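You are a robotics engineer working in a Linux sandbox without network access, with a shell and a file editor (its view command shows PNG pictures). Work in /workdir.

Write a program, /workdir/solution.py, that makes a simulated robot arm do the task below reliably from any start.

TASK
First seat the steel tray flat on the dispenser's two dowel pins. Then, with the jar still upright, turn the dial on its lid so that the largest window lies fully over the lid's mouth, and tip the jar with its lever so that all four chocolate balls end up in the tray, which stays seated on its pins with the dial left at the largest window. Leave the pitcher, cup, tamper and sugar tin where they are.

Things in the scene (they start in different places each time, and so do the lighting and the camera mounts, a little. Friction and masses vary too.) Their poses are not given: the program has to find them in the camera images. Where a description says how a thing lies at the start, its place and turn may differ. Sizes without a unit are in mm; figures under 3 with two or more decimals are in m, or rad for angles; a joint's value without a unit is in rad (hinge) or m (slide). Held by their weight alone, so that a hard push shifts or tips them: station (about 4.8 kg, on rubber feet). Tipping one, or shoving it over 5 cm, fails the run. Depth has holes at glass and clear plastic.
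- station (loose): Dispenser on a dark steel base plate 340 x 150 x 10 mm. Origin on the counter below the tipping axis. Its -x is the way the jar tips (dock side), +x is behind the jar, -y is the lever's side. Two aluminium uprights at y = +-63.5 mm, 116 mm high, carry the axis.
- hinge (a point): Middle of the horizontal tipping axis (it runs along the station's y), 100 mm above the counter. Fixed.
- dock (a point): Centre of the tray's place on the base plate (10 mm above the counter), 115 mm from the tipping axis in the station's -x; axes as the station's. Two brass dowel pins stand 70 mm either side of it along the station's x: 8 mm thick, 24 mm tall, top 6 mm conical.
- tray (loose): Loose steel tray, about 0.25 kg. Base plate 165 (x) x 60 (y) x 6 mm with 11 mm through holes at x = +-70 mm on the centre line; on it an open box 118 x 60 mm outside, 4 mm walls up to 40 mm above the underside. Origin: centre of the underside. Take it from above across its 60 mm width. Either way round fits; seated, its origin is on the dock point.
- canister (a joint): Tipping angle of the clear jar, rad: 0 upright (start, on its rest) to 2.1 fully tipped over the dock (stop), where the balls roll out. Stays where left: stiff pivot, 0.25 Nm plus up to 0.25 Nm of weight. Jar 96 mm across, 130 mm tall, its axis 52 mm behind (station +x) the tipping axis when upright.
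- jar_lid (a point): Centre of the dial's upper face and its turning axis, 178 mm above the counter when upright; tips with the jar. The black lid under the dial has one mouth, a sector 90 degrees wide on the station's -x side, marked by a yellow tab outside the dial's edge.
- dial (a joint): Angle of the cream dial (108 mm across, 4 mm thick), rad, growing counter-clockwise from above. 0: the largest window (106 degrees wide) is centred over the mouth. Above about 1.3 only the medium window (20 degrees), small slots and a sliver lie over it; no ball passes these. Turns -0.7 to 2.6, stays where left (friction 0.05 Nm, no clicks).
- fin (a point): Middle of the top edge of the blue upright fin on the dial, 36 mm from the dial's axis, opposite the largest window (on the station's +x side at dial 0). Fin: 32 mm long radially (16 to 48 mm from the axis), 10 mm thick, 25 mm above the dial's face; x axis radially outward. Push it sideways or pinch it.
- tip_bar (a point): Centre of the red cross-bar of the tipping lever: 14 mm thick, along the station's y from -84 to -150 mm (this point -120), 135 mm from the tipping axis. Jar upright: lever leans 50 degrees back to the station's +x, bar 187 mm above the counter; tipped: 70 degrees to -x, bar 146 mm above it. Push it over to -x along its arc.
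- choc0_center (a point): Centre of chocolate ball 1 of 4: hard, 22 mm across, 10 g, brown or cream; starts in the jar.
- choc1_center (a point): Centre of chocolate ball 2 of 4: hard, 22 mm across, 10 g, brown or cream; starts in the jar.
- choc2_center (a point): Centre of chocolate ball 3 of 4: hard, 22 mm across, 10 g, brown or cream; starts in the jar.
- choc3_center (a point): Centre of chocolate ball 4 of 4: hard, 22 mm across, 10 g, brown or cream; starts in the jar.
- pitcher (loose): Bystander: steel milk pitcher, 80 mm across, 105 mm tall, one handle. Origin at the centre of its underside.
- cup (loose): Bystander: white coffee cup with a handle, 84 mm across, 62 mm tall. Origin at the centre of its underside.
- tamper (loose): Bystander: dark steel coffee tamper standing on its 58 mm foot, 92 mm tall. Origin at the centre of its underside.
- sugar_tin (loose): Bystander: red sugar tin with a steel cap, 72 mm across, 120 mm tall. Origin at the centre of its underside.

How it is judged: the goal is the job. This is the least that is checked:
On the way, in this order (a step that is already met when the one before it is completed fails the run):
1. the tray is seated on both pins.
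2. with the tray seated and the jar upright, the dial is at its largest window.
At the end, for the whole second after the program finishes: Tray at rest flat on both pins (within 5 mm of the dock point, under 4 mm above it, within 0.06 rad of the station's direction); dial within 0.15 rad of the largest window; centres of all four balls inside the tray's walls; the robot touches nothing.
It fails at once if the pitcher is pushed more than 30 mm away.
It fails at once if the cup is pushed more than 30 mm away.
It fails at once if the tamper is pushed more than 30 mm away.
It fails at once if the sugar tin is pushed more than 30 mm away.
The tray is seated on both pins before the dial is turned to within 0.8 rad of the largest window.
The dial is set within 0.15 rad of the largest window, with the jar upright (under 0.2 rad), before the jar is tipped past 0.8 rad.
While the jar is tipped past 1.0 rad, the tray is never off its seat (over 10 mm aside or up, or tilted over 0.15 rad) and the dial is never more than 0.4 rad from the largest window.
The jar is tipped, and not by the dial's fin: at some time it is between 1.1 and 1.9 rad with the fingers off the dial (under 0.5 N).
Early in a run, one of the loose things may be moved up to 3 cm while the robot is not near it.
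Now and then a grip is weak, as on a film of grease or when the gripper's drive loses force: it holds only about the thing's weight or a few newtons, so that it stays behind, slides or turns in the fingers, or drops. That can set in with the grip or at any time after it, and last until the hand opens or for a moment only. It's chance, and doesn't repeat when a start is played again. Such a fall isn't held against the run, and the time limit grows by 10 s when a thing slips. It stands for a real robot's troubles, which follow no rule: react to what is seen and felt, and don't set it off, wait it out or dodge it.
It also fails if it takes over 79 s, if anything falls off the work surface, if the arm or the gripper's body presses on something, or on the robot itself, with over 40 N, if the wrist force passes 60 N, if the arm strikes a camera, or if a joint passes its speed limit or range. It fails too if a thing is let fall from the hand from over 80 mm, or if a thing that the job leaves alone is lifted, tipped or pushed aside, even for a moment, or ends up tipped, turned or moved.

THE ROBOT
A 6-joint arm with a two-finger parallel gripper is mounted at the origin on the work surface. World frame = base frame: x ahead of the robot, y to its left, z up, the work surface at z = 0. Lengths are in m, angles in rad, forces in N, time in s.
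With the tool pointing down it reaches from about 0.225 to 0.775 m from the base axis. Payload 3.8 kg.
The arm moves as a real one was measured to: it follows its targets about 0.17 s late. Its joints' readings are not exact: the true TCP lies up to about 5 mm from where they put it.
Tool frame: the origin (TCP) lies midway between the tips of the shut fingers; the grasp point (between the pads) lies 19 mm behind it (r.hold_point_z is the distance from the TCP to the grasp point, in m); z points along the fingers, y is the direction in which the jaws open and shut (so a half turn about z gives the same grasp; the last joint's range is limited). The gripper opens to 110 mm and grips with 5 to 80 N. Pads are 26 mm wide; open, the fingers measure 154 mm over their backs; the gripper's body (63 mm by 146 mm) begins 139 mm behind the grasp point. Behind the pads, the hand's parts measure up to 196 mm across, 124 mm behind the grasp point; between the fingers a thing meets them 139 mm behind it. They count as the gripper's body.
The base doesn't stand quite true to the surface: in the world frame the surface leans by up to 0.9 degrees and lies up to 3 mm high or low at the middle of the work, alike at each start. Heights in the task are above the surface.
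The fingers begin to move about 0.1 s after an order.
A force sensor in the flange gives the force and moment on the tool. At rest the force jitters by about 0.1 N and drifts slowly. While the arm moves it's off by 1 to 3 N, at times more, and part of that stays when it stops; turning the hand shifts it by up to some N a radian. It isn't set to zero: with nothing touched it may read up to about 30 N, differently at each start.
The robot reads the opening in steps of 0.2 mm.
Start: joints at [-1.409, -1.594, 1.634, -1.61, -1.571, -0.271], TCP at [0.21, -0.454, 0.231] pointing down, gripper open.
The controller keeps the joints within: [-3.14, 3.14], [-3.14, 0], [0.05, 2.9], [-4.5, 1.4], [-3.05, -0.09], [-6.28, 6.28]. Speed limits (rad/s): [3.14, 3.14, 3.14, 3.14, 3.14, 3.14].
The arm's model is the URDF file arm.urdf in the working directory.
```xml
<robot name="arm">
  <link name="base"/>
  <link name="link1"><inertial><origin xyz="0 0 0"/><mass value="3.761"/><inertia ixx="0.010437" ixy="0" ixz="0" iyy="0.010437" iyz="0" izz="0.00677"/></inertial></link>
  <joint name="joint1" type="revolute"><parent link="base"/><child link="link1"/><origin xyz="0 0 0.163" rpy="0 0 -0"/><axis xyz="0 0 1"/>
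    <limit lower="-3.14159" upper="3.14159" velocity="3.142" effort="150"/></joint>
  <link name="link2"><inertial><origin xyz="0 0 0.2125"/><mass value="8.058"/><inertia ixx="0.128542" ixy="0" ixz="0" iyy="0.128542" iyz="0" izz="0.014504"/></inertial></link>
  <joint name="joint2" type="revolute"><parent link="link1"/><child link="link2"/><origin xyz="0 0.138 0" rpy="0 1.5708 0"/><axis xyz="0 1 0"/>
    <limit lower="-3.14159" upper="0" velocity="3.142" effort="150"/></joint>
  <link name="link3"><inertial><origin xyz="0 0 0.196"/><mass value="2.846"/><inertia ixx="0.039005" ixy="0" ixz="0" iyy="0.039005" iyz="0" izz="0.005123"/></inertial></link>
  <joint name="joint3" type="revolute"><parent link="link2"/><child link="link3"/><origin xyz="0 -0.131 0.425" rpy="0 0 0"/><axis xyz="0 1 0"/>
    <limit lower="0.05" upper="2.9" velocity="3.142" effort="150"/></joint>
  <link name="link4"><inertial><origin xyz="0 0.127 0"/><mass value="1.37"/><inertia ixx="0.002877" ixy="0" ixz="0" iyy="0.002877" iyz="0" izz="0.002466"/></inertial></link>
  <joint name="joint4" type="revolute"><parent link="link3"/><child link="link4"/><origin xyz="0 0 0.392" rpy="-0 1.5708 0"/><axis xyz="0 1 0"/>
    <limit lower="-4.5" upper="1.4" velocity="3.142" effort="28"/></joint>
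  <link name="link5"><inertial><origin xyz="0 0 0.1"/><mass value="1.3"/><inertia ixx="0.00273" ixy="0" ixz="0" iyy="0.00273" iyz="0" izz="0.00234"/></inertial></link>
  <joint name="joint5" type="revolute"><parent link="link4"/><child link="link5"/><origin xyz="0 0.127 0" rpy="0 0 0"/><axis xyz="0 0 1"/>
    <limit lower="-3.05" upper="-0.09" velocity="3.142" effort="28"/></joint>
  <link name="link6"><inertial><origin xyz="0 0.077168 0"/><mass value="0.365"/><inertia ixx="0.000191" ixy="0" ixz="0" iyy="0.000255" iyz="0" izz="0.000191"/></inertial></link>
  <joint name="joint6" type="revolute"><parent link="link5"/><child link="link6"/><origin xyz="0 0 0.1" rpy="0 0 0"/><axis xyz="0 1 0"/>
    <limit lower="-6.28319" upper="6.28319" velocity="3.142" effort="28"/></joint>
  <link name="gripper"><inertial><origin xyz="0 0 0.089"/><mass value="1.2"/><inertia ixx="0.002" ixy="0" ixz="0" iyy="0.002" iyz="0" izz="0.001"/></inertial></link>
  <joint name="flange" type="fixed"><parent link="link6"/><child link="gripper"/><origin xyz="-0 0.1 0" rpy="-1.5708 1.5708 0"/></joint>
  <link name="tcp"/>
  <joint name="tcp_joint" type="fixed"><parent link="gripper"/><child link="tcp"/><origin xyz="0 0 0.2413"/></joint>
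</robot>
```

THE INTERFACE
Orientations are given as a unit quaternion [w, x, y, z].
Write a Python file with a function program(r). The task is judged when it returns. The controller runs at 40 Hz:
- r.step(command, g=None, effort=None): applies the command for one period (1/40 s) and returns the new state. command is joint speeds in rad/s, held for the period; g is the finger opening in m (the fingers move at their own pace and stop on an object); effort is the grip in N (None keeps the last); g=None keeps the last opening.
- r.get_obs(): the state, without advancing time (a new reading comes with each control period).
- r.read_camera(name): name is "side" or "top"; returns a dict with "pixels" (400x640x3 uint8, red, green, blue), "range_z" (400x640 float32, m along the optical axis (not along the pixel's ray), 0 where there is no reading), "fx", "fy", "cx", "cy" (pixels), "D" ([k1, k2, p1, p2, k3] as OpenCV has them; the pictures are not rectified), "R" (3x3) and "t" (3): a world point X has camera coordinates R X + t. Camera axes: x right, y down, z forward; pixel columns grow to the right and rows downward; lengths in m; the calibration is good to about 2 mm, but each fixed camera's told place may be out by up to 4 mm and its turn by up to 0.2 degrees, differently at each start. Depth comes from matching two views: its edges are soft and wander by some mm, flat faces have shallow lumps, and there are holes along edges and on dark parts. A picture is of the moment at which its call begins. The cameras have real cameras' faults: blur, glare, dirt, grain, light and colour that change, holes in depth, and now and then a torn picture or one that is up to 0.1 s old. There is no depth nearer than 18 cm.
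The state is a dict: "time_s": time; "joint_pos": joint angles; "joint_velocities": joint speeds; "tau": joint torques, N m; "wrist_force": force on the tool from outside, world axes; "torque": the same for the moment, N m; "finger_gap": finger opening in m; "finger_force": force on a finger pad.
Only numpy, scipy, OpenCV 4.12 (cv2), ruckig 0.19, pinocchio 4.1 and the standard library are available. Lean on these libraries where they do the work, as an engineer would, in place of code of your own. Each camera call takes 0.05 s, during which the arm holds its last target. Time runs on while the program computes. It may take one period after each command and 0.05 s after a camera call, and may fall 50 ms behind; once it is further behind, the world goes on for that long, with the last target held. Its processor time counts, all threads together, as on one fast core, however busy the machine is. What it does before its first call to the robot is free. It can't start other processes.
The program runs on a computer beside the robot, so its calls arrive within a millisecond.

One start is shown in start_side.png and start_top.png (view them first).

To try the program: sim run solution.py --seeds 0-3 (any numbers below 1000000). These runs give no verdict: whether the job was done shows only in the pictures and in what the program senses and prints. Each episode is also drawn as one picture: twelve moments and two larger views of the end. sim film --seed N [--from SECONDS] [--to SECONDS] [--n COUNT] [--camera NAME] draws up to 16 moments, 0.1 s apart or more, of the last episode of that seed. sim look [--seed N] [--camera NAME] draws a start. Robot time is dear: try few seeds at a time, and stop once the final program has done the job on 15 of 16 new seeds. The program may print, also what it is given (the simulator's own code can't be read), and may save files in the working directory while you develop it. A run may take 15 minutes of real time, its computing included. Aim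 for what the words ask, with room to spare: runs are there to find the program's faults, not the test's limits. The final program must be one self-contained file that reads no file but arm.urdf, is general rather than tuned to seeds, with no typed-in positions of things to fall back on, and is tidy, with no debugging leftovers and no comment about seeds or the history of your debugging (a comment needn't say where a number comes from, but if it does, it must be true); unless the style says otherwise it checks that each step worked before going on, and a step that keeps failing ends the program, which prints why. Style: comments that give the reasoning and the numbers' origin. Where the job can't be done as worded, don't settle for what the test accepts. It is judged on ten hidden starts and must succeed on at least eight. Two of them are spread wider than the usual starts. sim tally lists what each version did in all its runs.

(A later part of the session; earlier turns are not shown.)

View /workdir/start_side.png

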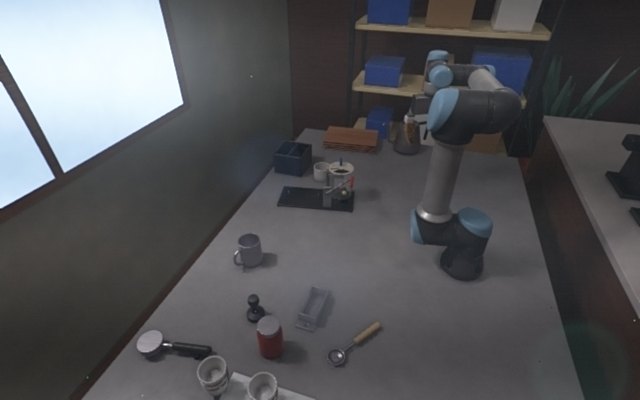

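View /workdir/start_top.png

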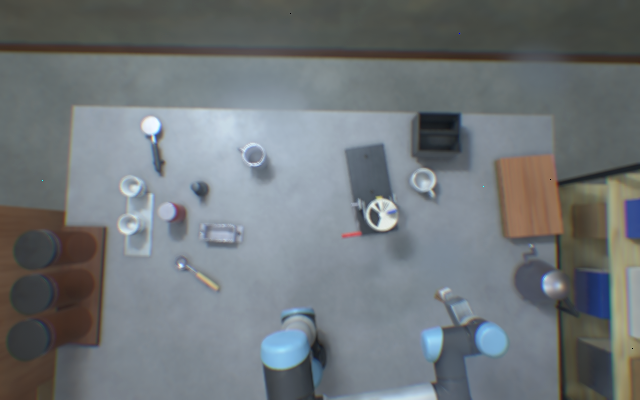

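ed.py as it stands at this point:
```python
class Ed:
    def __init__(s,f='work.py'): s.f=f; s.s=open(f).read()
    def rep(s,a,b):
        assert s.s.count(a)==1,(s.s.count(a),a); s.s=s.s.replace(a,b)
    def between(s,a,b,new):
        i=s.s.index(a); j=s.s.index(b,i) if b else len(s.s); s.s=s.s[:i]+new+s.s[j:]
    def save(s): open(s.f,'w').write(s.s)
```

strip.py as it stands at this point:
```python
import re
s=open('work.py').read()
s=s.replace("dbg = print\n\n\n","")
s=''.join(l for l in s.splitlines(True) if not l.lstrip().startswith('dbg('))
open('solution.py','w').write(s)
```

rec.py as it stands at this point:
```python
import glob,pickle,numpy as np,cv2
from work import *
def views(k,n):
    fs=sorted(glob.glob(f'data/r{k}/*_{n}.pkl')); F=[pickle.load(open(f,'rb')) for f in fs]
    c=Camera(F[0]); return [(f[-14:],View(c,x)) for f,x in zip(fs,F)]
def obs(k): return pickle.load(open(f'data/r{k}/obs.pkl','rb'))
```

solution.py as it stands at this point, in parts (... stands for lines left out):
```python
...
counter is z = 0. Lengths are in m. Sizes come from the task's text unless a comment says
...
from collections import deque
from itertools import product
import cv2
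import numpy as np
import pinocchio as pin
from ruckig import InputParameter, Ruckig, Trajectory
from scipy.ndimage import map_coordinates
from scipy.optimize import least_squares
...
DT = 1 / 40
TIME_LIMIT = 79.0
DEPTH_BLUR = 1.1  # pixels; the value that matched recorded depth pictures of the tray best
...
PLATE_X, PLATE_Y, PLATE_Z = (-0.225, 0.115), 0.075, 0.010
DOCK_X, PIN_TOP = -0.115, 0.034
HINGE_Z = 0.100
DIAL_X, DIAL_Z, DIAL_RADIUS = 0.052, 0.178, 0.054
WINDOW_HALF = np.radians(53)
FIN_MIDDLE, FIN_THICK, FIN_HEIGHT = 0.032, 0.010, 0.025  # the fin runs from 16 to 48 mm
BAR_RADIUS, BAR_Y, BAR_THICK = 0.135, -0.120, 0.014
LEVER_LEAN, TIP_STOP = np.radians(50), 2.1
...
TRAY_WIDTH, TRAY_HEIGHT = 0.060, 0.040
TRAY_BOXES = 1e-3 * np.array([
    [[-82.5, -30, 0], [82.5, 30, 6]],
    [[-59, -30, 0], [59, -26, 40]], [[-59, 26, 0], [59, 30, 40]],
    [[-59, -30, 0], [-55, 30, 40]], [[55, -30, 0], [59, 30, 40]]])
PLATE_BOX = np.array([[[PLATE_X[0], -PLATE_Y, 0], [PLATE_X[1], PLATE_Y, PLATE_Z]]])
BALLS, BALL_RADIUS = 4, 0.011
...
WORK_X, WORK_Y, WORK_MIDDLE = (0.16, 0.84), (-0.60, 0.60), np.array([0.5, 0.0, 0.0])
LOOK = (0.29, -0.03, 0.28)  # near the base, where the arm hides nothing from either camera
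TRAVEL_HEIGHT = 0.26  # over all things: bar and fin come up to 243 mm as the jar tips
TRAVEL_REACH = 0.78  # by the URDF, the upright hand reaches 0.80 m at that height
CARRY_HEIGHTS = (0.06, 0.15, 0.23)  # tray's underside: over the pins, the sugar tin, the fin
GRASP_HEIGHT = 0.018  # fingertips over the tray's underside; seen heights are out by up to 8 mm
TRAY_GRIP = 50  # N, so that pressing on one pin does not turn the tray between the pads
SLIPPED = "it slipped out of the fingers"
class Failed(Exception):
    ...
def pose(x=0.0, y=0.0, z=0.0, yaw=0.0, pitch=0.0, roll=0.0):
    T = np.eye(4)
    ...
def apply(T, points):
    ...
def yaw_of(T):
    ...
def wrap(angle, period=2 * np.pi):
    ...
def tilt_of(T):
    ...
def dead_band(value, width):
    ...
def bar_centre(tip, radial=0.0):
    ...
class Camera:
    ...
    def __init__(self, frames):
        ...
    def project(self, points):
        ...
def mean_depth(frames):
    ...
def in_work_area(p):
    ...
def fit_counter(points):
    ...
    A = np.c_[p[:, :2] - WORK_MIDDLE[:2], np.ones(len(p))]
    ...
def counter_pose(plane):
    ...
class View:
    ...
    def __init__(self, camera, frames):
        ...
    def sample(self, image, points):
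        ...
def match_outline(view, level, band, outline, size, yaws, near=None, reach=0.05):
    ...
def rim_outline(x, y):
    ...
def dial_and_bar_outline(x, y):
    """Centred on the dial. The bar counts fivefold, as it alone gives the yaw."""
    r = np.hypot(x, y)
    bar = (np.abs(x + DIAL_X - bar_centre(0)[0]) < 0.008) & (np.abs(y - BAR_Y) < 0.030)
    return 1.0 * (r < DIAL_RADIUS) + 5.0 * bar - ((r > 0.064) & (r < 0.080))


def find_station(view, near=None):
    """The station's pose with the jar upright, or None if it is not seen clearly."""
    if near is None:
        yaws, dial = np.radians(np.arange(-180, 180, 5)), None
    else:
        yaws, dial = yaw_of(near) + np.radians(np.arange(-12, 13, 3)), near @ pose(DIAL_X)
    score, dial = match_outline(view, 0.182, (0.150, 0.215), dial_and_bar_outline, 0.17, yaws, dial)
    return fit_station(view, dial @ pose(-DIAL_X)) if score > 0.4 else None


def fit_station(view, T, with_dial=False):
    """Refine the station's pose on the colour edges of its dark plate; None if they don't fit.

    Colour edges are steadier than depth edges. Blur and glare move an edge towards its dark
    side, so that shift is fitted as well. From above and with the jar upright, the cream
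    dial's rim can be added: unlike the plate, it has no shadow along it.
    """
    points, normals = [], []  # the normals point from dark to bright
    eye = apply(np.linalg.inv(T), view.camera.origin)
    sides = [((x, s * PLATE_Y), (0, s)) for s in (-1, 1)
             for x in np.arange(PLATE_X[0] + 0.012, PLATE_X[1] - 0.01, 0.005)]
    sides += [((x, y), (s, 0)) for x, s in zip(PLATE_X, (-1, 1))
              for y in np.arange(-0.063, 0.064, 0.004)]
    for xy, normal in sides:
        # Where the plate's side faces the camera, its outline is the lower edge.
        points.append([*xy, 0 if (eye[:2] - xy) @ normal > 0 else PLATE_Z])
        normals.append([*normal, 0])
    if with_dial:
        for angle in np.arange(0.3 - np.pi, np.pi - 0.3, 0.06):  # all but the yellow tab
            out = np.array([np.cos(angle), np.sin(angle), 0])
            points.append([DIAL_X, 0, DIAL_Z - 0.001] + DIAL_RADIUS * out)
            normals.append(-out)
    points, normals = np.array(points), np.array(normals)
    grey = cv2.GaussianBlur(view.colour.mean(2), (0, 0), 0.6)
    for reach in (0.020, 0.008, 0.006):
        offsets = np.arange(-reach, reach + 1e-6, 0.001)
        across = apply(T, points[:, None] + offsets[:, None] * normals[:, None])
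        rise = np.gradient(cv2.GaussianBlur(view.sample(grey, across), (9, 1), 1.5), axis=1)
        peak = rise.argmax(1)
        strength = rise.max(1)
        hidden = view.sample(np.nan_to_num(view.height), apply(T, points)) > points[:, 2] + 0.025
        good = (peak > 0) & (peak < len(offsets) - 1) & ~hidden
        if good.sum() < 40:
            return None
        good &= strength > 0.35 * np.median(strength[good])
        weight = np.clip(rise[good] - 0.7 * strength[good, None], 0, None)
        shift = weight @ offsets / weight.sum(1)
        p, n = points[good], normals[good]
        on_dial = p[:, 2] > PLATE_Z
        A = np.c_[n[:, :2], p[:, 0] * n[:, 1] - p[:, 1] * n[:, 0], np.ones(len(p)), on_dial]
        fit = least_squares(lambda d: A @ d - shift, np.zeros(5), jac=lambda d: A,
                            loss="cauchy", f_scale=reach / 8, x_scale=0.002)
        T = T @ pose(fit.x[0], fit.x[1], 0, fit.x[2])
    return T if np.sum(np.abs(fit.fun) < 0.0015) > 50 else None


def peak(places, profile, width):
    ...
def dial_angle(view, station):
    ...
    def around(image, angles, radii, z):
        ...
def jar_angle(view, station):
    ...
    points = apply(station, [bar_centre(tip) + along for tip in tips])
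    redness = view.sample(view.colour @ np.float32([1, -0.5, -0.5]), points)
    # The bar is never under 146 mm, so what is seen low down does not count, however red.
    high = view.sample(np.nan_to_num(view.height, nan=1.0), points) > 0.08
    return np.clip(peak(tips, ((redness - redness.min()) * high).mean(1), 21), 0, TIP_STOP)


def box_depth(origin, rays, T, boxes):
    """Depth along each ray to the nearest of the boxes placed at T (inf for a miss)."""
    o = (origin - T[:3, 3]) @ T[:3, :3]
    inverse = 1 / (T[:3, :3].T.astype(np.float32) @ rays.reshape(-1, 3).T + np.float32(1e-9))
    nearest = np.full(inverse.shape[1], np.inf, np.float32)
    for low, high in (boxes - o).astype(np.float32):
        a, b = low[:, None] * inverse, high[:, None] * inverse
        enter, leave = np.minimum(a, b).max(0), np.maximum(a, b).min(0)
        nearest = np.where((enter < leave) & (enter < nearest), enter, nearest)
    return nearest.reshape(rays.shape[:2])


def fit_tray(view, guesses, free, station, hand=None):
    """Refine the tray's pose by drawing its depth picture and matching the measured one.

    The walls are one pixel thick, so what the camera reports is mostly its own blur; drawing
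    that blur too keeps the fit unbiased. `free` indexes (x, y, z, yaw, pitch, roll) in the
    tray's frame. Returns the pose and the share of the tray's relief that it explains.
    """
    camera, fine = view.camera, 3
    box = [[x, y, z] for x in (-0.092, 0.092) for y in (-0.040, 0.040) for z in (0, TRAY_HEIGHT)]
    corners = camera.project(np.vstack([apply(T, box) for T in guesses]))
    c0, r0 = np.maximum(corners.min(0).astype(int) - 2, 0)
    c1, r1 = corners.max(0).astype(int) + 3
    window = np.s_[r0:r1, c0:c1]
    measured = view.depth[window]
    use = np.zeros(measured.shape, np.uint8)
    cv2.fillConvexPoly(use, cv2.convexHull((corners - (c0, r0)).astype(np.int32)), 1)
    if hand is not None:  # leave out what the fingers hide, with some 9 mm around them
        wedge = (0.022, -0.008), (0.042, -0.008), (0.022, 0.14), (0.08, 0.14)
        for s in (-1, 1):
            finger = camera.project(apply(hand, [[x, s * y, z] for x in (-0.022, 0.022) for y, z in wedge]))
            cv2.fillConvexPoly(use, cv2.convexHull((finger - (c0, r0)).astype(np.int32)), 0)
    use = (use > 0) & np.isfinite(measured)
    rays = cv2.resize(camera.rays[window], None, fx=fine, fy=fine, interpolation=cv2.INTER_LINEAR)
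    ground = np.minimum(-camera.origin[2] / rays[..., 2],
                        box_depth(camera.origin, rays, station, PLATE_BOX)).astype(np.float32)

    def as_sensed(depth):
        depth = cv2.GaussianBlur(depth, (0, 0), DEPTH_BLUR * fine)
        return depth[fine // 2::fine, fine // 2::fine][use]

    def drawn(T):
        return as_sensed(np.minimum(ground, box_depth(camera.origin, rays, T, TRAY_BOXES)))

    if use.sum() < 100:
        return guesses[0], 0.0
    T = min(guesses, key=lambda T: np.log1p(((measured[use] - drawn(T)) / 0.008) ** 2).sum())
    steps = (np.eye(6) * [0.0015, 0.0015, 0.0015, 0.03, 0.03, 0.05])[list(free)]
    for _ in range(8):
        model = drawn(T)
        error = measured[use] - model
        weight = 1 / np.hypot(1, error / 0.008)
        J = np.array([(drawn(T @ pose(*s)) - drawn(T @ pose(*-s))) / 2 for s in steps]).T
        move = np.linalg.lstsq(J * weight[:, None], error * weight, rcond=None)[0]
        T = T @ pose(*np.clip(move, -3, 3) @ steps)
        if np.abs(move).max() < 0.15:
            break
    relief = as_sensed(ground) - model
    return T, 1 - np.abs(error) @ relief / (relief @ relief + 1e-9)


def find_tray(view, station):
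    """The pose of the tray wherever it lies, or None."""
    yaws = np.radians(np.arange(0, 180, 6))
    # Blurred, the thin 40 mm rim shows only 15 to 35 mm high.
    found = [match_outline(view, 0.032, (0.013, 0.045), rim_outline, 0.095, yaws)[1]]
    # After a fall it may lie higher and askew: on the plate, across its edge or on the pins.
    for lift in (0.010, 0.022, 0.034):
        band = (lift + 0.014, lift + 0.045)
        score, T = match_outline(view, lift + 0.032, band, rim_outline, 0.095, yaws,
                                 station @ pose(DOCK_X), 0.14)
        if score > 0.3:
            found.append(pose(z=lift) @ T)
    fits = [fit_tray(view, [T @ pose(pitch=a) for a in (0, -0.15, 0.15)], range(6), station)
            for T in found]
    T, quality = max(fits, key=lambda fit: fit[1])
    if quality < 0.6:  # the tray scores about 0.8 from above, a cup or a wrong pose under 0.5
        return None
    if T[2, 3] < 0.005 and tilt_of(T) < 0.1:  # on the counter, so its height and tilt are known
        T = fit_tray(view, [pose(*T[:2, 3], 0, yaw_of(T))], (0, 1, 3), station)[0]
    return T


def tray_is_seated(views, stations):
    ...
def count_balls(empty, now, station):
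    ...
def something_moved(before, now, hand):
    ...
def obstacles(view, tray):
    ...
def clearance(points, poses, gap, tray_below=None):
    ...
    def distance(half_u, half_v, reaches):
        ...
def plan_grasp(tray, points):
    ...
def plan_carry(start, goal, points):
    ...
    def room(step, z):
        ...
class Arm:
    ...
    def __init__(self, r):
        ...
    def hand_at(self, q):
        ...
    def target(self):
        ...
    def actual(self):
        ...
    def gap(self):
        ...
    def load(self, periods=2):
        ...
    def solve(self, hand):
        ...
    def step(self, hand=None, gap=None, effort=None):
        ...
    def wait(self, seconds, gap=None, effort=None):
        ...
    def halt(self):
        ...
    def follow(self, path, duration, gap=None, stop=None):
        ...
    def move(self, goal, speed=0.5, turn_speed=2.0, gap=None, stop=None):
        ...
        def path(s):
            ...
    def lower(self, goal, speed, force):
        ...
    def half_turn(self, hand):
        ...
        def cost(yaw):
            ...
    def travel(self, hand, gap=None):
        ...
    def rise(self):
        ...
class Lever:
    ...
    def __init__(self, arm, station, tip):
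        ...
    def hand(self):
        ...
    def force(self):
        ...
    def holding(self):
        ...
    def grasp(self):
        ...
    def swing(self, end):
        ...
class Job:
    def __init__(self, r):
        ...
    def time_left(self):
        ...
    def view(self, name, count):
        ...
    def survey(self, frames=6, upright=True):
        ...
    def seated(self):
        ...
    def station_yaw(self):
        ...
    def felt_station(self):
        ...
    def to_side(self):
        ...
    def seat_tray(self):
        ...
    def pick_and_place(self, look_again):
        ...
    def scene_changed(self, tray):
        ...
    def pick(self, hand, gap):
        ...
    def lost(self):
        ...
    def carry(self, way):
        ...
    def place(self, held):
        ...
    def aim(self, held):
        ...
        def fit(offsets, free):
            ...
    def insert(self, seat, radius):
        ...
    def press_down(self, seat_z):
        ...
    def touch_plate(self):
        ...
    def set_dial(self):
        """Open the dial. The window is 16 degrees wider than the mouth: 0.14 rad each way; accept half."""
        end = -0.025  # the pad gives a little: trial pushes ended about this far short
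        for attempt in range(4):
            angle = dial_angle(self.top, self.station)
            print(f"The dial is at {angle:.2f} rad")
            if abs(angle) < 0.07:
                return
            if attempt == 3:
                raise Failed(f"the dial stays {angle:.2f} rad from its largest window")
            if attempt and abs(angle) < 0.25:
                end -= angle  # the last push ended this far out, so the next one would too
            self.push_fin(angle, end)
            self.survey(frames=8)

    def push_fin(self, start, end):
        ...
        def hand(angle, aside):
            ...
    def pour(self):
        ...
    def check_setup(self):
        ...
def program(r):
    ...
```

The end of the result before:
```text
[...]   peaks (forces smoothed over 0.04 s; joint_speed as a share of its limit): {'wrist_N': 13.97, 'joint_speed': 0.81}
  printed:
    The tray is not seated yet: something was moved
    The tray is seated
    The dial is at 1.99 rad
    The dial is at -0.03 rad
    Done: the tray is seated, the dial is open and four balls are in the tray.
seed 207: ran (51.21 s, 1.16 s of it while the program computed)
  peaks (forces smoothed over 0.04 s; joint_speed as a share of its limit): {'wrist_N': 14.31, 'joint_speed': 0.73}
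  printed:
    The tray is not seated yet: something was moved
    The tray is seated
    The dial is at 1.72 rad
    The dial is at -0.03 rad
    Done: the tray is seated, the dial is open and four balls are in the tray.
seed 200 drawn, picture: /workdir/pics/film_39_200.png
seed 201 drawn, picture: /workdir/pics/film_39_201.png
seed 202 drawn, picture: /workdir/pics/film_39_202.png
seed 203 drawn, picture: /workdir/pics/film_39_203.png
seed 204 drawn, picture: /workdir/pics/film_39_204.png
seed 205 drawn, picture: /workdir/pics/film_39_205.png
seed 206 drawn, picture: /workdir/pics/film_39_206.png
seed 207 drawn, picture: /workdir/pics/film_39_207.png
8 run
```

```bash
cd /workdir; python3 - <<'E'
from ed import Ed
e=Ed()
e.rep("        end = -0.025  # the pad gives a little: trial pushes ended about this far short\n","        end = 0.0\n")
e.save()
E
python3 strip.py; cat > ends.py <<'E'
import cv2,numpy as np,sys
D=[]
for f in sys.argv[1:]:
    im=cv2.imread(f)[675:,:600]; r=im[...,2].astype(int)-im[...,1]; r[:,:215]=0; r[:,470:]=0; r[:140]=0; r[320:]=0
    y,x=np.unravel_index(cv2.GaussianBlur(r.astype(np.float32),(0,0),2).argmax(),r.shape)
    c=cv2.resize(im[y-110:y+25,x-25:x+90],None,fx=4,fy=4,interpolation=cv2.INTER_CUBIC); cv2.putText(c,f[-7:-4],(5,25),0,.8,(0,255,255),2); D.append(c)
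cv2.imwrite('pics/ends.png',np.vstack([np.hstack(D[i:i+4]) for i in range(0,len(D),4)]))
E
python3 ends.py pics/film_39_20*.png
```

View /workdir/pics/ends.png

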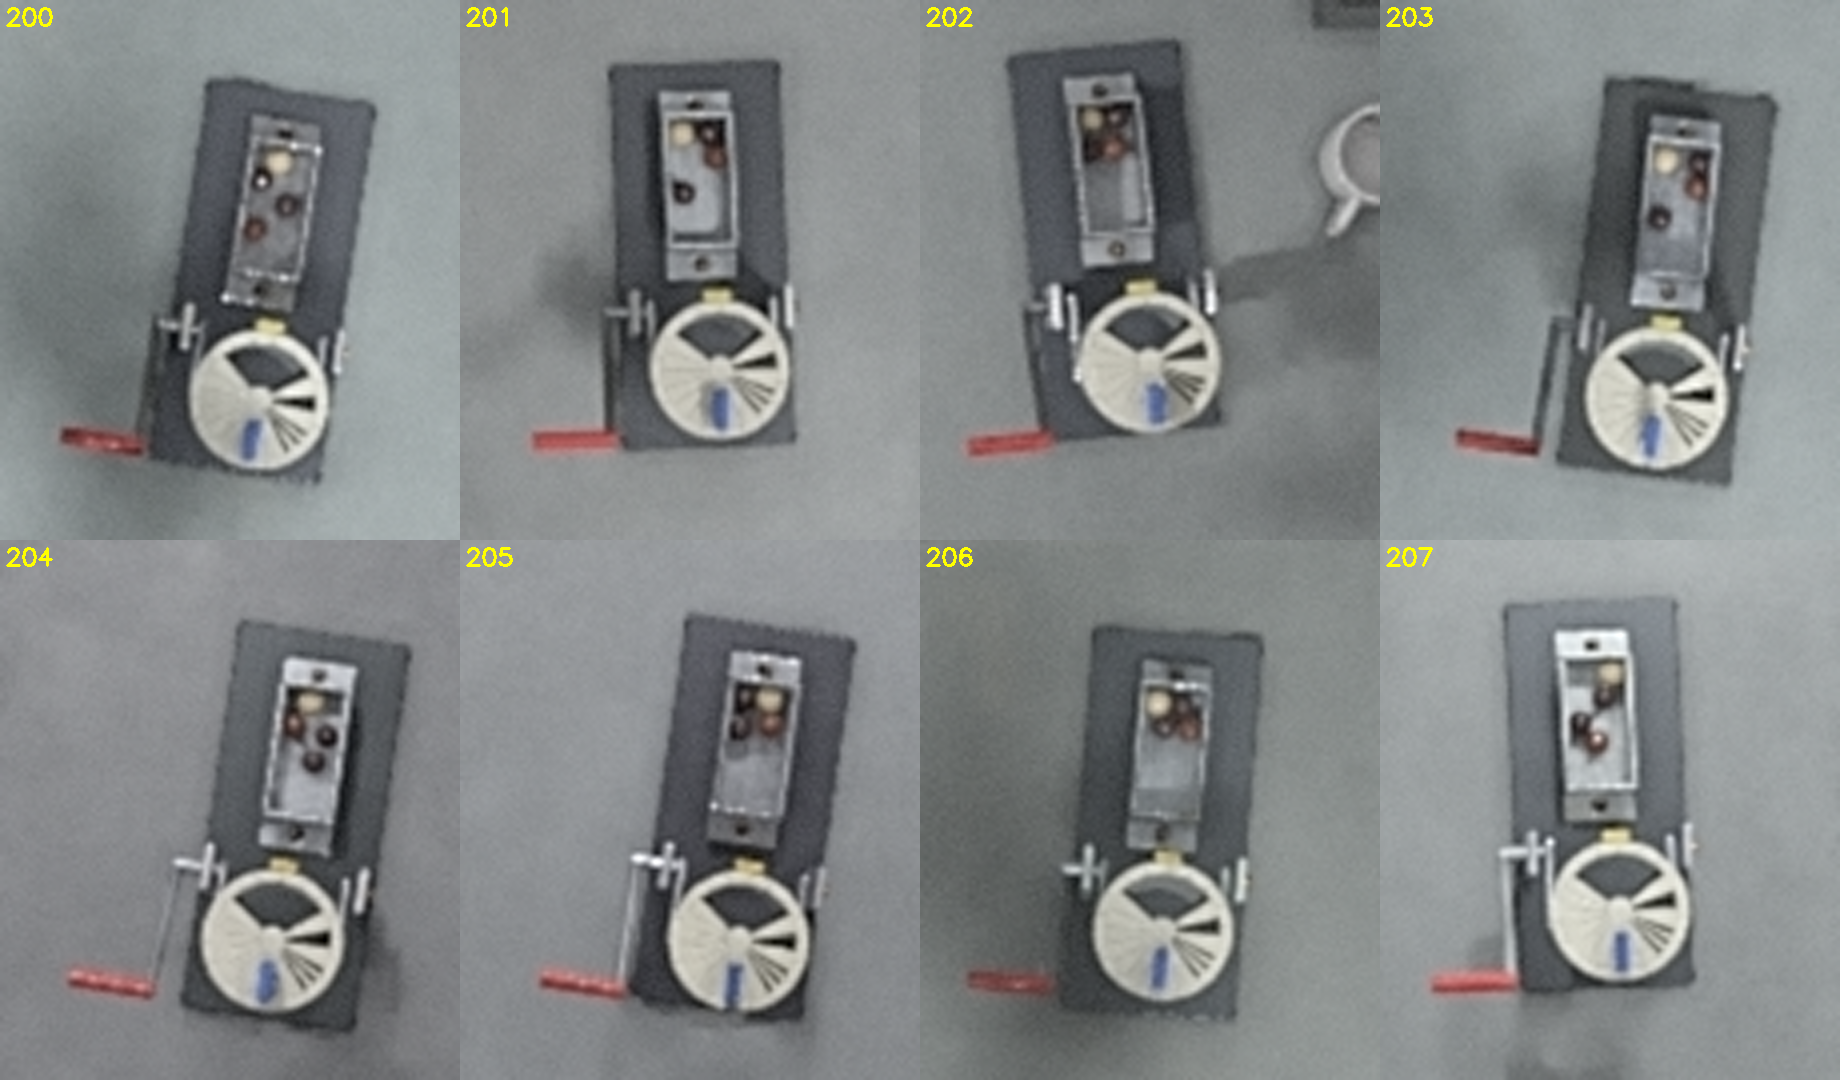

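```bash
cd /workdir; sim run solution.py --seeds 300-307 | grep -v drawn
```

```text
seed 300: ran (53.57 s, 1.47 s of it while the program computed)
  peaks (forces smoothed over 0.04 s; joint_speed as a share of its limit): {'wrist_N': 13.81, 'joint_speed': 0.82}
  printed:
    The tray is not seated yet: something was moved
    The grip is not firm: opening again
    The tray is seated
    The dial is at 2.17 rad
    The dial is at -0.06 rad
    Done: the tray is seated, the dial is open and four balls are in the tray.
seed 301: stopped at 79.00 s: out of time (79.0 s, 1.02 s of it while the program computed)
  peaks (forces smoothed over 0.04 s; joint_speed as a share of its limit): {'wrist_N': 8.08, 'joint_speed': 0.82}
  printed:
    The tray is not seated yet: something was moved
    The tray stopped 24 mm above its seat
    The tray stopped 24 mm above its seat
    The tray stopped 24 mm above its seat
    The tray stopped 23 mm above its seat
    The tray stopped 24 mm above its seat
    The tray stopped 23 mm above its seat
    The tray stopped 24 mm above its seat
    The tray stopped 24 mm above its seat
    The tray stopped 24 mm above its seat
    The tray stopped 24 mm above its seat
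    The tray stopped 23 mm above its seat
    The tray stopped 24 mm above its seat
    The tray stopped 23 mm above its seat
    The tray stopped 24 mm above its seat
    The tray is not seated yet: its holes did not find the pins
    The tray stopped 24 mm above its seat
    The tray stopped 24 mm above its seat
    The tray stopped 24 mm above its seat
    The tray stopped 24 mm above its seat
    The tray stopped 23 mm above its seat
seed 302: ran (51.46 s, 1.01 s of it while the program computed)
  peaks (forces smoothed over 0.04 s; joint_speed as a share of its limit): {'wrist_N': 14.1, 'joint_speed': 0.82}
  printed:
    The tray is not seated yet: something was moved
    The tray is seated
    The dial is at 1.85 rad
    The dial is at 0.00 rad
    Done: the tray is seated, the dial is open and four balls are in the tray.
seed 303: ran (50.52 s, 1.39 s of it while the program computed)
  peaks (forces smoothed over 0.04 s; joint_speed as a share of its limit): {'wrist_N': 14.74, 'joint_speed': 0.82}
  printed:
    The tray is not seated yet: something was moved
    The tray is seated
    The dial is at 1.39 rad
    The dial is at -0.01 rad
    Done: the tray is seated, the dial is open and four balls are in the tray.
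seed 304: ran (51.62 s, 1.27 s of it while the program computed)
  peaks (forces smoothed over 0.04 s; joint_speed as a share of its limit): {'wrist_N': 13.88, 'joint_speed': 0.81}
  printed:
    The tray is not seated yet: something was moved
    The tray is seated
    The dial is at 1.53 rad
    The dial is at -0.00 rad
    Done: the tray is seated, the dial is open and four balls are in the tray.
seed 305: ran (57.65 s, 0.97 s of it while the program computed)
  peaks (forces smoothed over 0.04 s; joint_speed as a share of its limit): {'wrist_N': 15.03, 'joint_speed': 0.82}
  printed:
    The tray is not seated yet: it is not to be seen the right way up
    The tray stopped 23 mm above its seat
    The tray stopped 24 mm above its seat
    The tray stopped 23 mm above its seat
    The tray stopped 25 mm above its seat
    The tray is seated
    The dial is at 1.74 rad
    The dial is at 0.00 rad
    Done: the tray is seated, the dial is open and four balls are in the tray.
seed 306: ran (49.94 s, 1.07 s of it while the program computed)
  peaks (forces smoothed over 0.04 s; joint_speed as a share of its limit): {'wrist_N': 14.4, 'joint_speed': 0.65}
  printed:
    The tray is not seated yet: something was moved
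    The tray is seated
    The dial is at 1.59 rad
    The dial is at -0.02 rad
    Done: the tray is seated, the dial is open and four balls are in the tray.
seed 307: ran (51.58 s, 1.07 s of it while the program computed)
  peaks (forces smoothed over 0.04 s; joint_speed as a share of its limit): {'wrist_N': 14.26, 'joint_speed': 0.79}
  printed:
    The tray is not seated yet: something was moved
    The tray is seated
    The dial is at 2.11 rad
    The dial is at -0.05 rad
    Done: the tray is seated, the dial is open and four balls are in the tray.
8 run
```

```bash
cd /workdir; (cat dev.py; cat <<'E'
J=ns['Job']; pd=J.press_down; n=[0]
def g(s,z):
    h=pd(s,z); n[0]+=1
    print('hand',np.round(s.arm.actual[:3,3],4),ns['yaw_of'](s.arm.actual))
    if h>.009: s.view('side',4); raise ns['Failed']('enough')
    return h
J.press_down=g
J.touch_plate=lambda s:(_ for _ in ()).throw(ns['Failed']('enough'))
E
) > i5.py; sim run i5.py --seeds 301,305 | grep -v '^    seat '; ls pics/*301*
```

```text
seed 301: ran (19.76 s, 0.76 s of it while the program computed)
  peaks (forces smoothed over 0.04 s; joint_speed as a share of its limit): {'wrist_N': 6.42, 'joint_speed': 0.82}
  printed:
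    t 1.7 station [ 0.5575 -0.0864] -2.9068 side-top [0.0029 0.0046] dial 1.80 jar 0.00
    tray fits [0.8] [ 0.4288  0.1953 -0.0012] [0.019 0.019 1.899]
    grasp room 0.015 0.09 [0.    0.    0.018]
    t 4.4 hover 0.87 0.66 [-0.0019  0.0091] -0.047
    new pixels 0
    t 6.4 station [ 0.5575 -0.0864] -2.9071 side-top [0.003  0.0045] dial 1.80 jar 0.00
    The tray is not seated yet: something was moved
    tray fits [0.79] [ 0.4093  0.188  -0.0014] [0.037 0.005 1.885]
    grasp room 0.015 0.09 [0.    0.    0.018]
    t 9.1 hover 0.86 0.88 [0.0006 0.0003] -0.003
    new pixels 0
    t 12.3 grip 0.0580 49.7
    t 15.8 in hand 0.95 [ 0.0131  0.006  -0.0013] 0.015 station moved [0.009  0.0153] 0.0101
    hand [ 0.6893 -0.0347  0.0534] -2.9058113066586087
    Stopped: enough
    rec 15078 end 18.2583
seed 305: ran (17.03 s, 0.81 s of it while the program computed)
  peaks (forces smoothed over 0.04 s; joint_speed as a share of its limit): {'wrist_N': 4.58, 'joint_speed': 0.82}
  printed:
    t 1.7 station [ 0.5745 -0.0385] -3.1103 side-top [-0.0044 -0.0142] dial 1.74 jar 0.01
    tray fits [0.29] [ 0.6276 -0.4353 -0.0036] [ 0.035 -0.034  0.17 ]
    t 2.9 station [ 0.5745 -0.0385] -3.1104 side-top [-0.0044 -0.0142] dial 1.74 jar 0.01
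    The tray is not seated yet: it is not to be seen the right way up
    tray fits [0.77] [ 0.4284  0.3813 -0.0019] [-0.043  0.002  1.793]
    grasp room 0.015 0.09 [0.    0.    0.018]
    t 5.8 hover 0.84 0.86 [-0.0001 -0.0002] 0.009
    new pixels 0
    t 9.1 grip 0.0582 49.5
    t 12.7 in hand 0.93 [-0.0052 -0.006  -0.0017] -0.024 station moved [-0.0005 -0.0005] -0.0049
    hand [ 0.6844 -0.0423  0.052 ] -3.114011114953792
    Stopped: enough
    rec 103320 end 15.5333
seed 301 drawn, picture: /workdir/pics/film_49_301.png
seed 305 drawn, picture: /workdir/pics/film_49_305.png
2 run
pics/film_47_301.png
pics/film_49_301.png
```

```bash
cd /workdir; cat > v16.py <<'E'
from rec import *
rows=[]
for k in('15078','103320'):
  T=views(k,'top'); Sd=views(k,'side'); S=fit_station(T[0][1],find_station(T[0][1]),True); Ss=fit_station(Sd[0][1],S); D=[]
  for t,v in (Sd[0],Sd[-2],Sd[-1]):
    A=find_station(v,Ss); B=fit_station(v,Ss); print(k,t,np.round((A-Ss)[:2,3]*1e3,1),np.round((B-Ss)[:2,3]*1e3,1), match_outline(v,.182,(.15,.215),dial_and_bar_outline,.17,yaw_of(Ss)+np.radians(np.arange(-12,13,3)),Ss@pose(DIAL_X))[1][:2,3]-(Ss@pose(DIAL_X))[:2,3])
    c=v.camera.project(apply(Ss,[-.07,0,.04])).astype(int); o=c-(55,45)
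    im=cv2.resize(np.clip(v.colour[o[1]:o[1]+80,o[0]:o[0]+110,::-1]*1.3,0,255).astype(np.uint8),None,fx=6,fy=6,interpolation=cv2.INTER_CUBIC)
    for X,col in((Ss,(0,255,0)),(A,(0,0,255))):
      p=(v.camera.project(apply(X,[[-.225,-.075,0],[.115,-.075,0],[.115,.075,.01],[-.225,.075,.01]]))-o+.5)*6
      cv2.polylines(im,[p.astype(np.int32)],True,col)
      for x in(-.185,-.045): cv2.circle(im,tuple(((v.camera.project(apply(X,[x,0,.034]))-o+.5)*6).astype(int)),4,col)
    D.append(im)
  rows.append(np.hstack(D))
cv2.imwrite('pics/d.png',np.vstack(rows))
E
python3 v16.py
```

View /workdir/pics/d.png

```text
15078 001.7_side.pkl [ 8.7 14.1] [0.  0.1] [0.004 0.008]
15078 015.8_side.pkl [ 9.  15.2] [-0.1 -0.8] [0.004 0.008]
15078 018.3_side.pkl [ 9.  15.2] [ 0.5 -1.3] [0.004 0.008]
103320 001.7_side.pkl [-0. -0.] [-0. -0.] [0.004 0.004]
103320 012.7_side.pkl [-0.5 -0.5] [-0.5 -0.5] [0.004 0.004]
103320 015.5_side.pkl [-0.1 -1.1] [-0.1 -1.1] [0.004 0.004]
```

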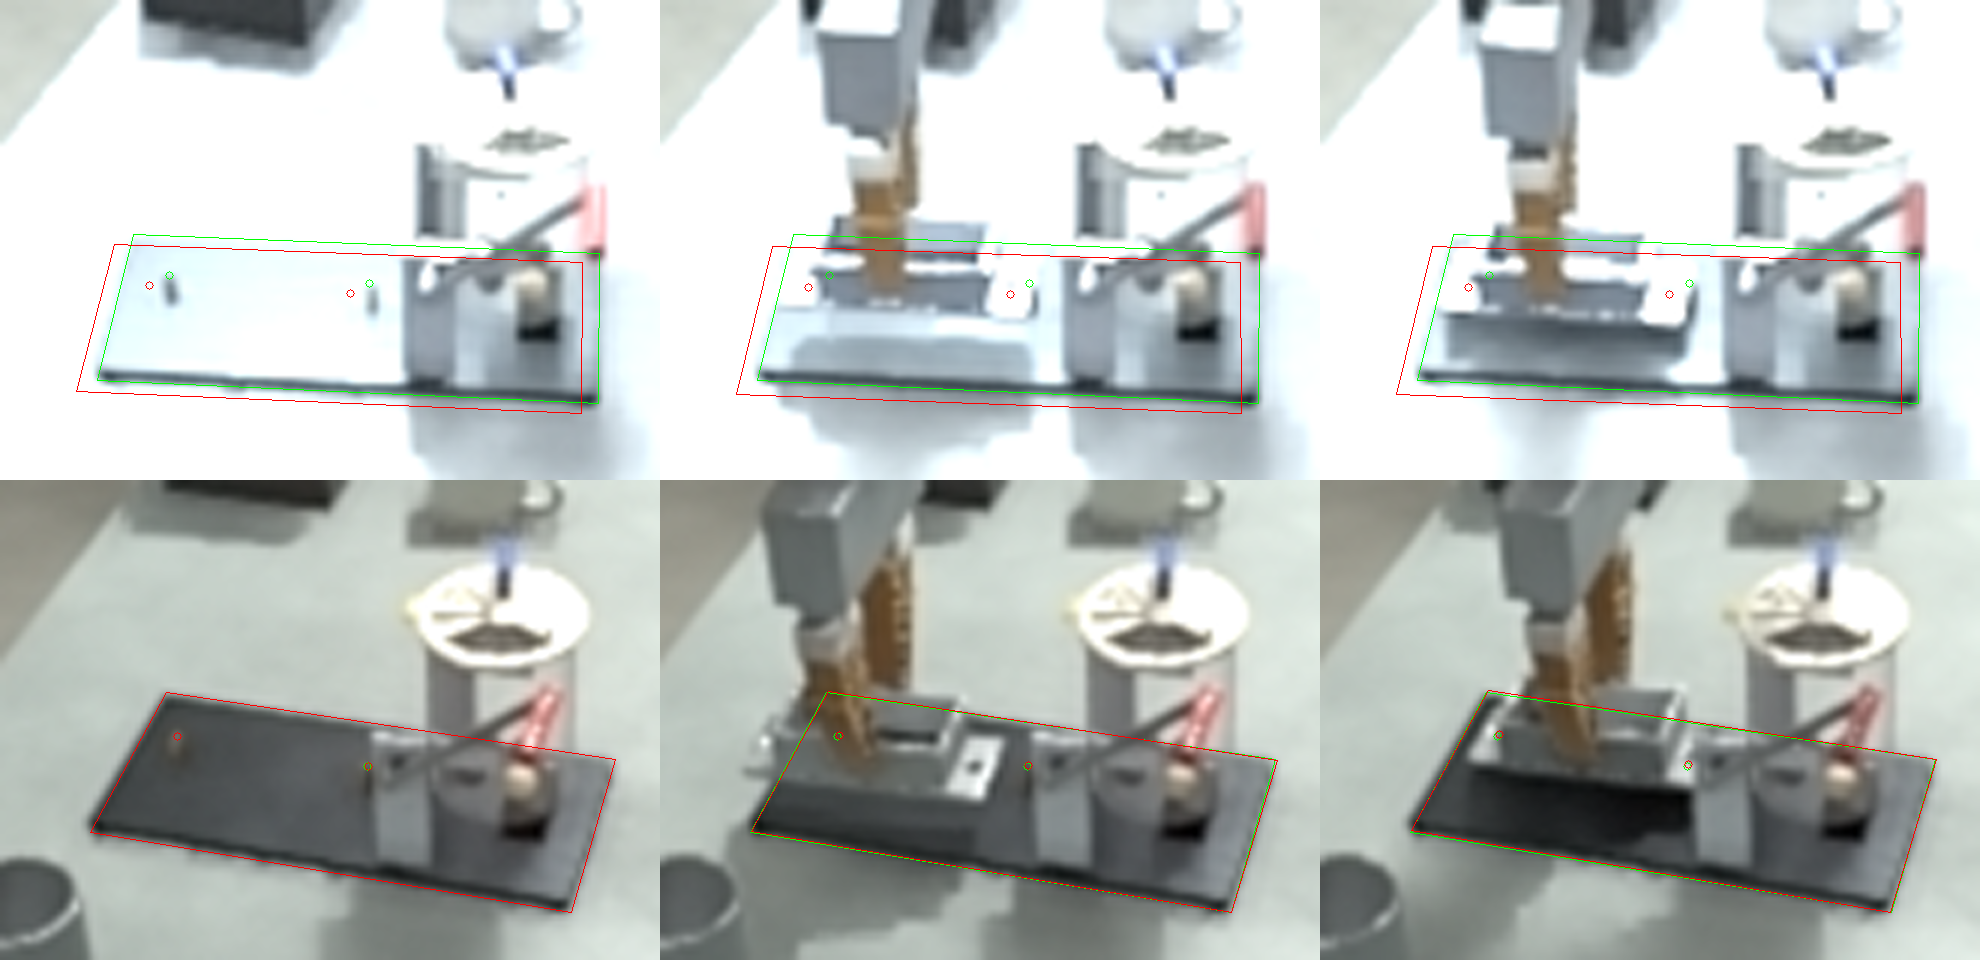

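```bash
cd /workdir; cp work.py old.py; python3 - <<'E'
from ed import Ed
e=Ed()
# generic depth fit
i=e.s.index("def box_depth("); j=e.s.index("def find_tray(")
e.s=e.s[:i]+'''def fit_tray(view, guesses, free, station, hand=None):
    """The tray's pose near the guesses, and the quality of the fit (see fit_depth)."""
    hidden = np.zeros(view.depth.shape, np.uint8)
    if hand is not None:  # leave out what the fingers hide, with some 9 mm around them
        wedge = (0.022, -0.008), (0.042, -0.008), (0.022, 0.14), (0.08, 0.14)
        for s in (-1, 1):
            finger = apply(hand, [[x, s * y, z] for x in (-0.022, 0.022) for y, z in wedge])
            cv2.fillConvexPoly(hidden, cv2.convexHull(view.camera.project(finger).astype(np.int32)), 1)
    return fit_depth(view, TRAY_BOXES, guesses, free, hidden, station)


'''+e.s[j:]
e.rep("def find_station(",'''def box_depth(origin, rays, T, boxes):
    """Depth along each ray to the nearest of the boxes placed at T (inf for a miss)."""
    o = (origin - T[:3, 3]) @ T[:3, :3]
    inverse = 1 / (T[:3, :3].T.astype(np.float32) @ rays.reshape(-1, 3).T + np.float32(1e-9))
    nearest = np.full(inverse.shape[1], np.inf, np.float32)
    for low, high in (boxes - o).astype(np.float32):
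        a, b = low[:, None] * inverse, high[:, None] * inverse
        enter, leave = np.minimum(a, b).max(0), np.maximum(a, b).min(0)
        nearest = np.where((enter < leave) & (enter < nearest), enter, nearest)
    return nearest.reshape(rays.shape[:2])


def fit_depth(view, boxes, guesses, free, hidden, station=None):
    """Refine a thing's pose by drawing its depth picture and matching the measured one.

    The tray's walls are one pixel thick, so what the camera reports is mostly its own blur;
    drawing that blur too keeps the fit unbiased. `free` indexes (x, y, z, yaw, pitch, roll) in
    the thing's frame. Behind it lie the counter and, if given, the station's plate.
    Returns the pose and a quality: the share of the thing's relief that is really seen.
    """
    camera, fine = view.camera, 3
    margin = (0.010, 0.010, 0)
    hull = list(product(*zip(boxes[:, 0].min(0) - margin, boxes[:, 1].max(0) + margin)))
    corners = camera.project(np.vstack([apply(T, hull) for T in guesses])).astype(np.int32)
    use = cv2.fillConvexPoly(np.zeros_like(hidden), cv2.convexHull(corners), 1)
    (c0, r0), (c1, r1) = np.maximum(corners.min(0) - 2, 0), corners.max(0) + 3
    window = np.s_[r0:r1, c0:c1]
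    use = (use[window] > hidden[window]) & np.isfinite(view.depth[window])
    if use.sum() < 100:
        return guesses[0], 0.0
    measured = view.depth[window][use]
    rays = cv2.resize(camera.rays[window], None, fx=fine, fy=fine, interpolation=cv2.INTER_LINEAR)
    ground = np.float32(-camera.origin[2]) / rays[..., 2]
    if station is not None:
        ground = np.minimum(ground, box_depth(camera.origin, rays, station, PLATE_BOX))

    def as_sensed(depth):
        return cv2.GaussianBlur(depth, (0, 0), DEPTH_BLUR * fine)[fine // 2::fine, fine // 2::fine][use]

    def drawn(T):
        return as_sensed(np.minimum(ground, box_depth(camera.origin, rays, T, boxes)))

    T = min(guesses, key=lambda T: np.log1p(((measured - drawn(T)) / 0.008) ** 2).sum())
    turn = 0.0025 / np.ptp(boxes[..., 0]) * 2  # moves the thing's ends by 2.5 mm
    steps = (np.eye(6) * [0.0015, 0.0015, 0.0015, turn, turn, 0.05])[list(free)]
    for _ in range(8):
        model = drawn(T)
        error = measured - model
        weight = 1 / np.hypot(1, error / 0.008)
        J = np.array([(drawn(T @ pose(*s)) - drawn(T @ pose(*-s))) / 2 for s in steps]).T
        move = np.linalg.lstsq(J * weight[:, None], error * weight, rcond=None)[0]
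        T = T @ pose(*np.clip(move, -3, 3) @ steps)
        if np.abs(move).max() < 0.15:
            break
    relief = as_sensed(ground) - model
    return T, 1 - np.abs(error) @ relief / (relief @ relief + 1e-9)


def find_station(''')
e.rep('''def fit_station(view, T, with_dial=False):''','''def plate_by_depth(view, T):
    hidden = cv2.dilate((~(view.height < 0.022)).astype(np.uint8), np.ones((5, 5), np.uint8))
    guesses = [T @ pose(x, y) for x, y in product((0, -0.008, 0.008), repeat=2)]
    return fit_depth(view, PLATE_BOX, guesses, (0, 1, 3), hidden)


def fit_station(view, T, with_dial=False):''')
e.save()
E
cat > v17.py <<'E'
from rec import *
import os,time
R={'top':[],'side':[]}
for k in sorted(d[1:] for d in os.listdir('data') if d[0]=='r'):
  T=views(k,'top')[0][1]; W=views(k,'side')[0][1]
  S=fit_station(T,find_station(T),True); Ss=fit_station(W,S); o=[]
  for n,v,X in(('top',T,S),('side',W,Ss)):
    t=time.process_time()
    c=match_outline(v,.182,(.15,.215),dial_and_bar_outline,.17,np.round(yaw_of(X)/.087)*.087+np.radians(np.arange(-10,11,5)),X@pose(DIAL_X+.001,.002))[1]@pose(-DIAL_X)
    D,q=plate_by_depth(v,c); d=np.linalg.inv(X@pose(DOCK_X))@D@pose(DOCK_X); c=np.linalg.inv(X@pose(DOCK_X))@c@pose(DOCK_X)
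    r=[d[0,3]*1e3,d[1,3]*1e3,yaw_of(d)*1e3,q]; R[n].append(r); o+=[np.round(r,1),np.round(c[:2,3]*1e3),round(time.process_time()-t,2)]
  print(k,*o)
for n in R: print(n,np.mean(R[n],0).round(2),np.std(R[n],0).round(2))
E
OMP_NUM_THREADS=1 python3 v17.py
```

```text
100768 [-1.7  0.1 12.3  0.8] [-3. -8.] 0.06 [-1.2 -0.  11.4  0.8] [2. 5.] 0.05
103320 [  0.3   2.8 -23.8   0.8] [ 1. 10.] 0.05 [-1.2  0.3 -5.6  0.8] [-3.  1.] 0.06
13140 [ 1.7 -0.4  0.3  0.8] [-3. -3.] 0.09 [ 2.3 -2.4  7.4  0.8] [ -6. -13.] 0.04
15078 [  0.5   0.  -15.    0.7] [-3. -3.] 0.1 [ 2.2 -2.5  7.3  0.8] [ -5. -10.] 0.04
18675 [-1.9  0.7  9.7  0.8] [-3. -4.] 0.06 [  3.4   3.5 -26.7   0.8] [ -6. -11.] 0.05
24526 [ 5.2 -1.2  6.3  0.8] [-7. -9.] 0.08 [-1.6 -1.   4.3  0.8] [2. 4.] 0.07
26339 [ 3.7 -1.1 -5.5  0.8] [-3. -5.] 0.07 [ 0.1 -0.2  5.7  0.8] [2. 2.] 0.07
27023 [1.4 0.7 9.5 0.8] [-3. -3.] 0.07 [ 0.1  1.7 -8.2  0.8] [ 6. 11.] 0.06
3690 [ 1.2 -3.3 36.3  0.8] [-3. -8.] 0.08 [ -1.3   3.7 -15.7   0.8] [2. 6.] 0.06
39242 [ -3.2   2.1 -10.5   0.8] [0. 7.] 0.07 [ -1.5   1.5 -11.    0.7] [-2. -5.] 0.05
40367 [ -0.1   1.3 -12.1   0.8] [1. 7.] 0.09 [ -0.9   5.  -33.6   0.8] [1. 1.] 0.05
418 [ 1.8 -0.4 -6.3  0.7] [-3. -2.] 0.08 [ 2.5  1.8 -9.   0.8] [ -4. -10.] 0.05
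42892 [ 0.4 -1.4 18.4  0.7] [-3. -8.] 0.08 [-0.2  0.5 -9.8  0.8] [ -4. -11.] 0.05
56141 [ 2.7  1.2 -4.8  0.8] [1. 5.] 0.06 [  2.6   2.9 -19.1   0.8] [ -8. -17.] 0.04
65343 [  0.9   2.5 -12.3   0.8] [1. 4.] 0.07 [-0.9  2.1 -3.4  0.8] [-2. -1.] 0.06
top [0.85 0.25 0.16 0.76] [2.080e+00 1.590e+00 1.489e+01 1.000e-02]
side [ 0.3   1.13 -7.07  0.79] [ 1.73  2.11 12.66  0.02]
```

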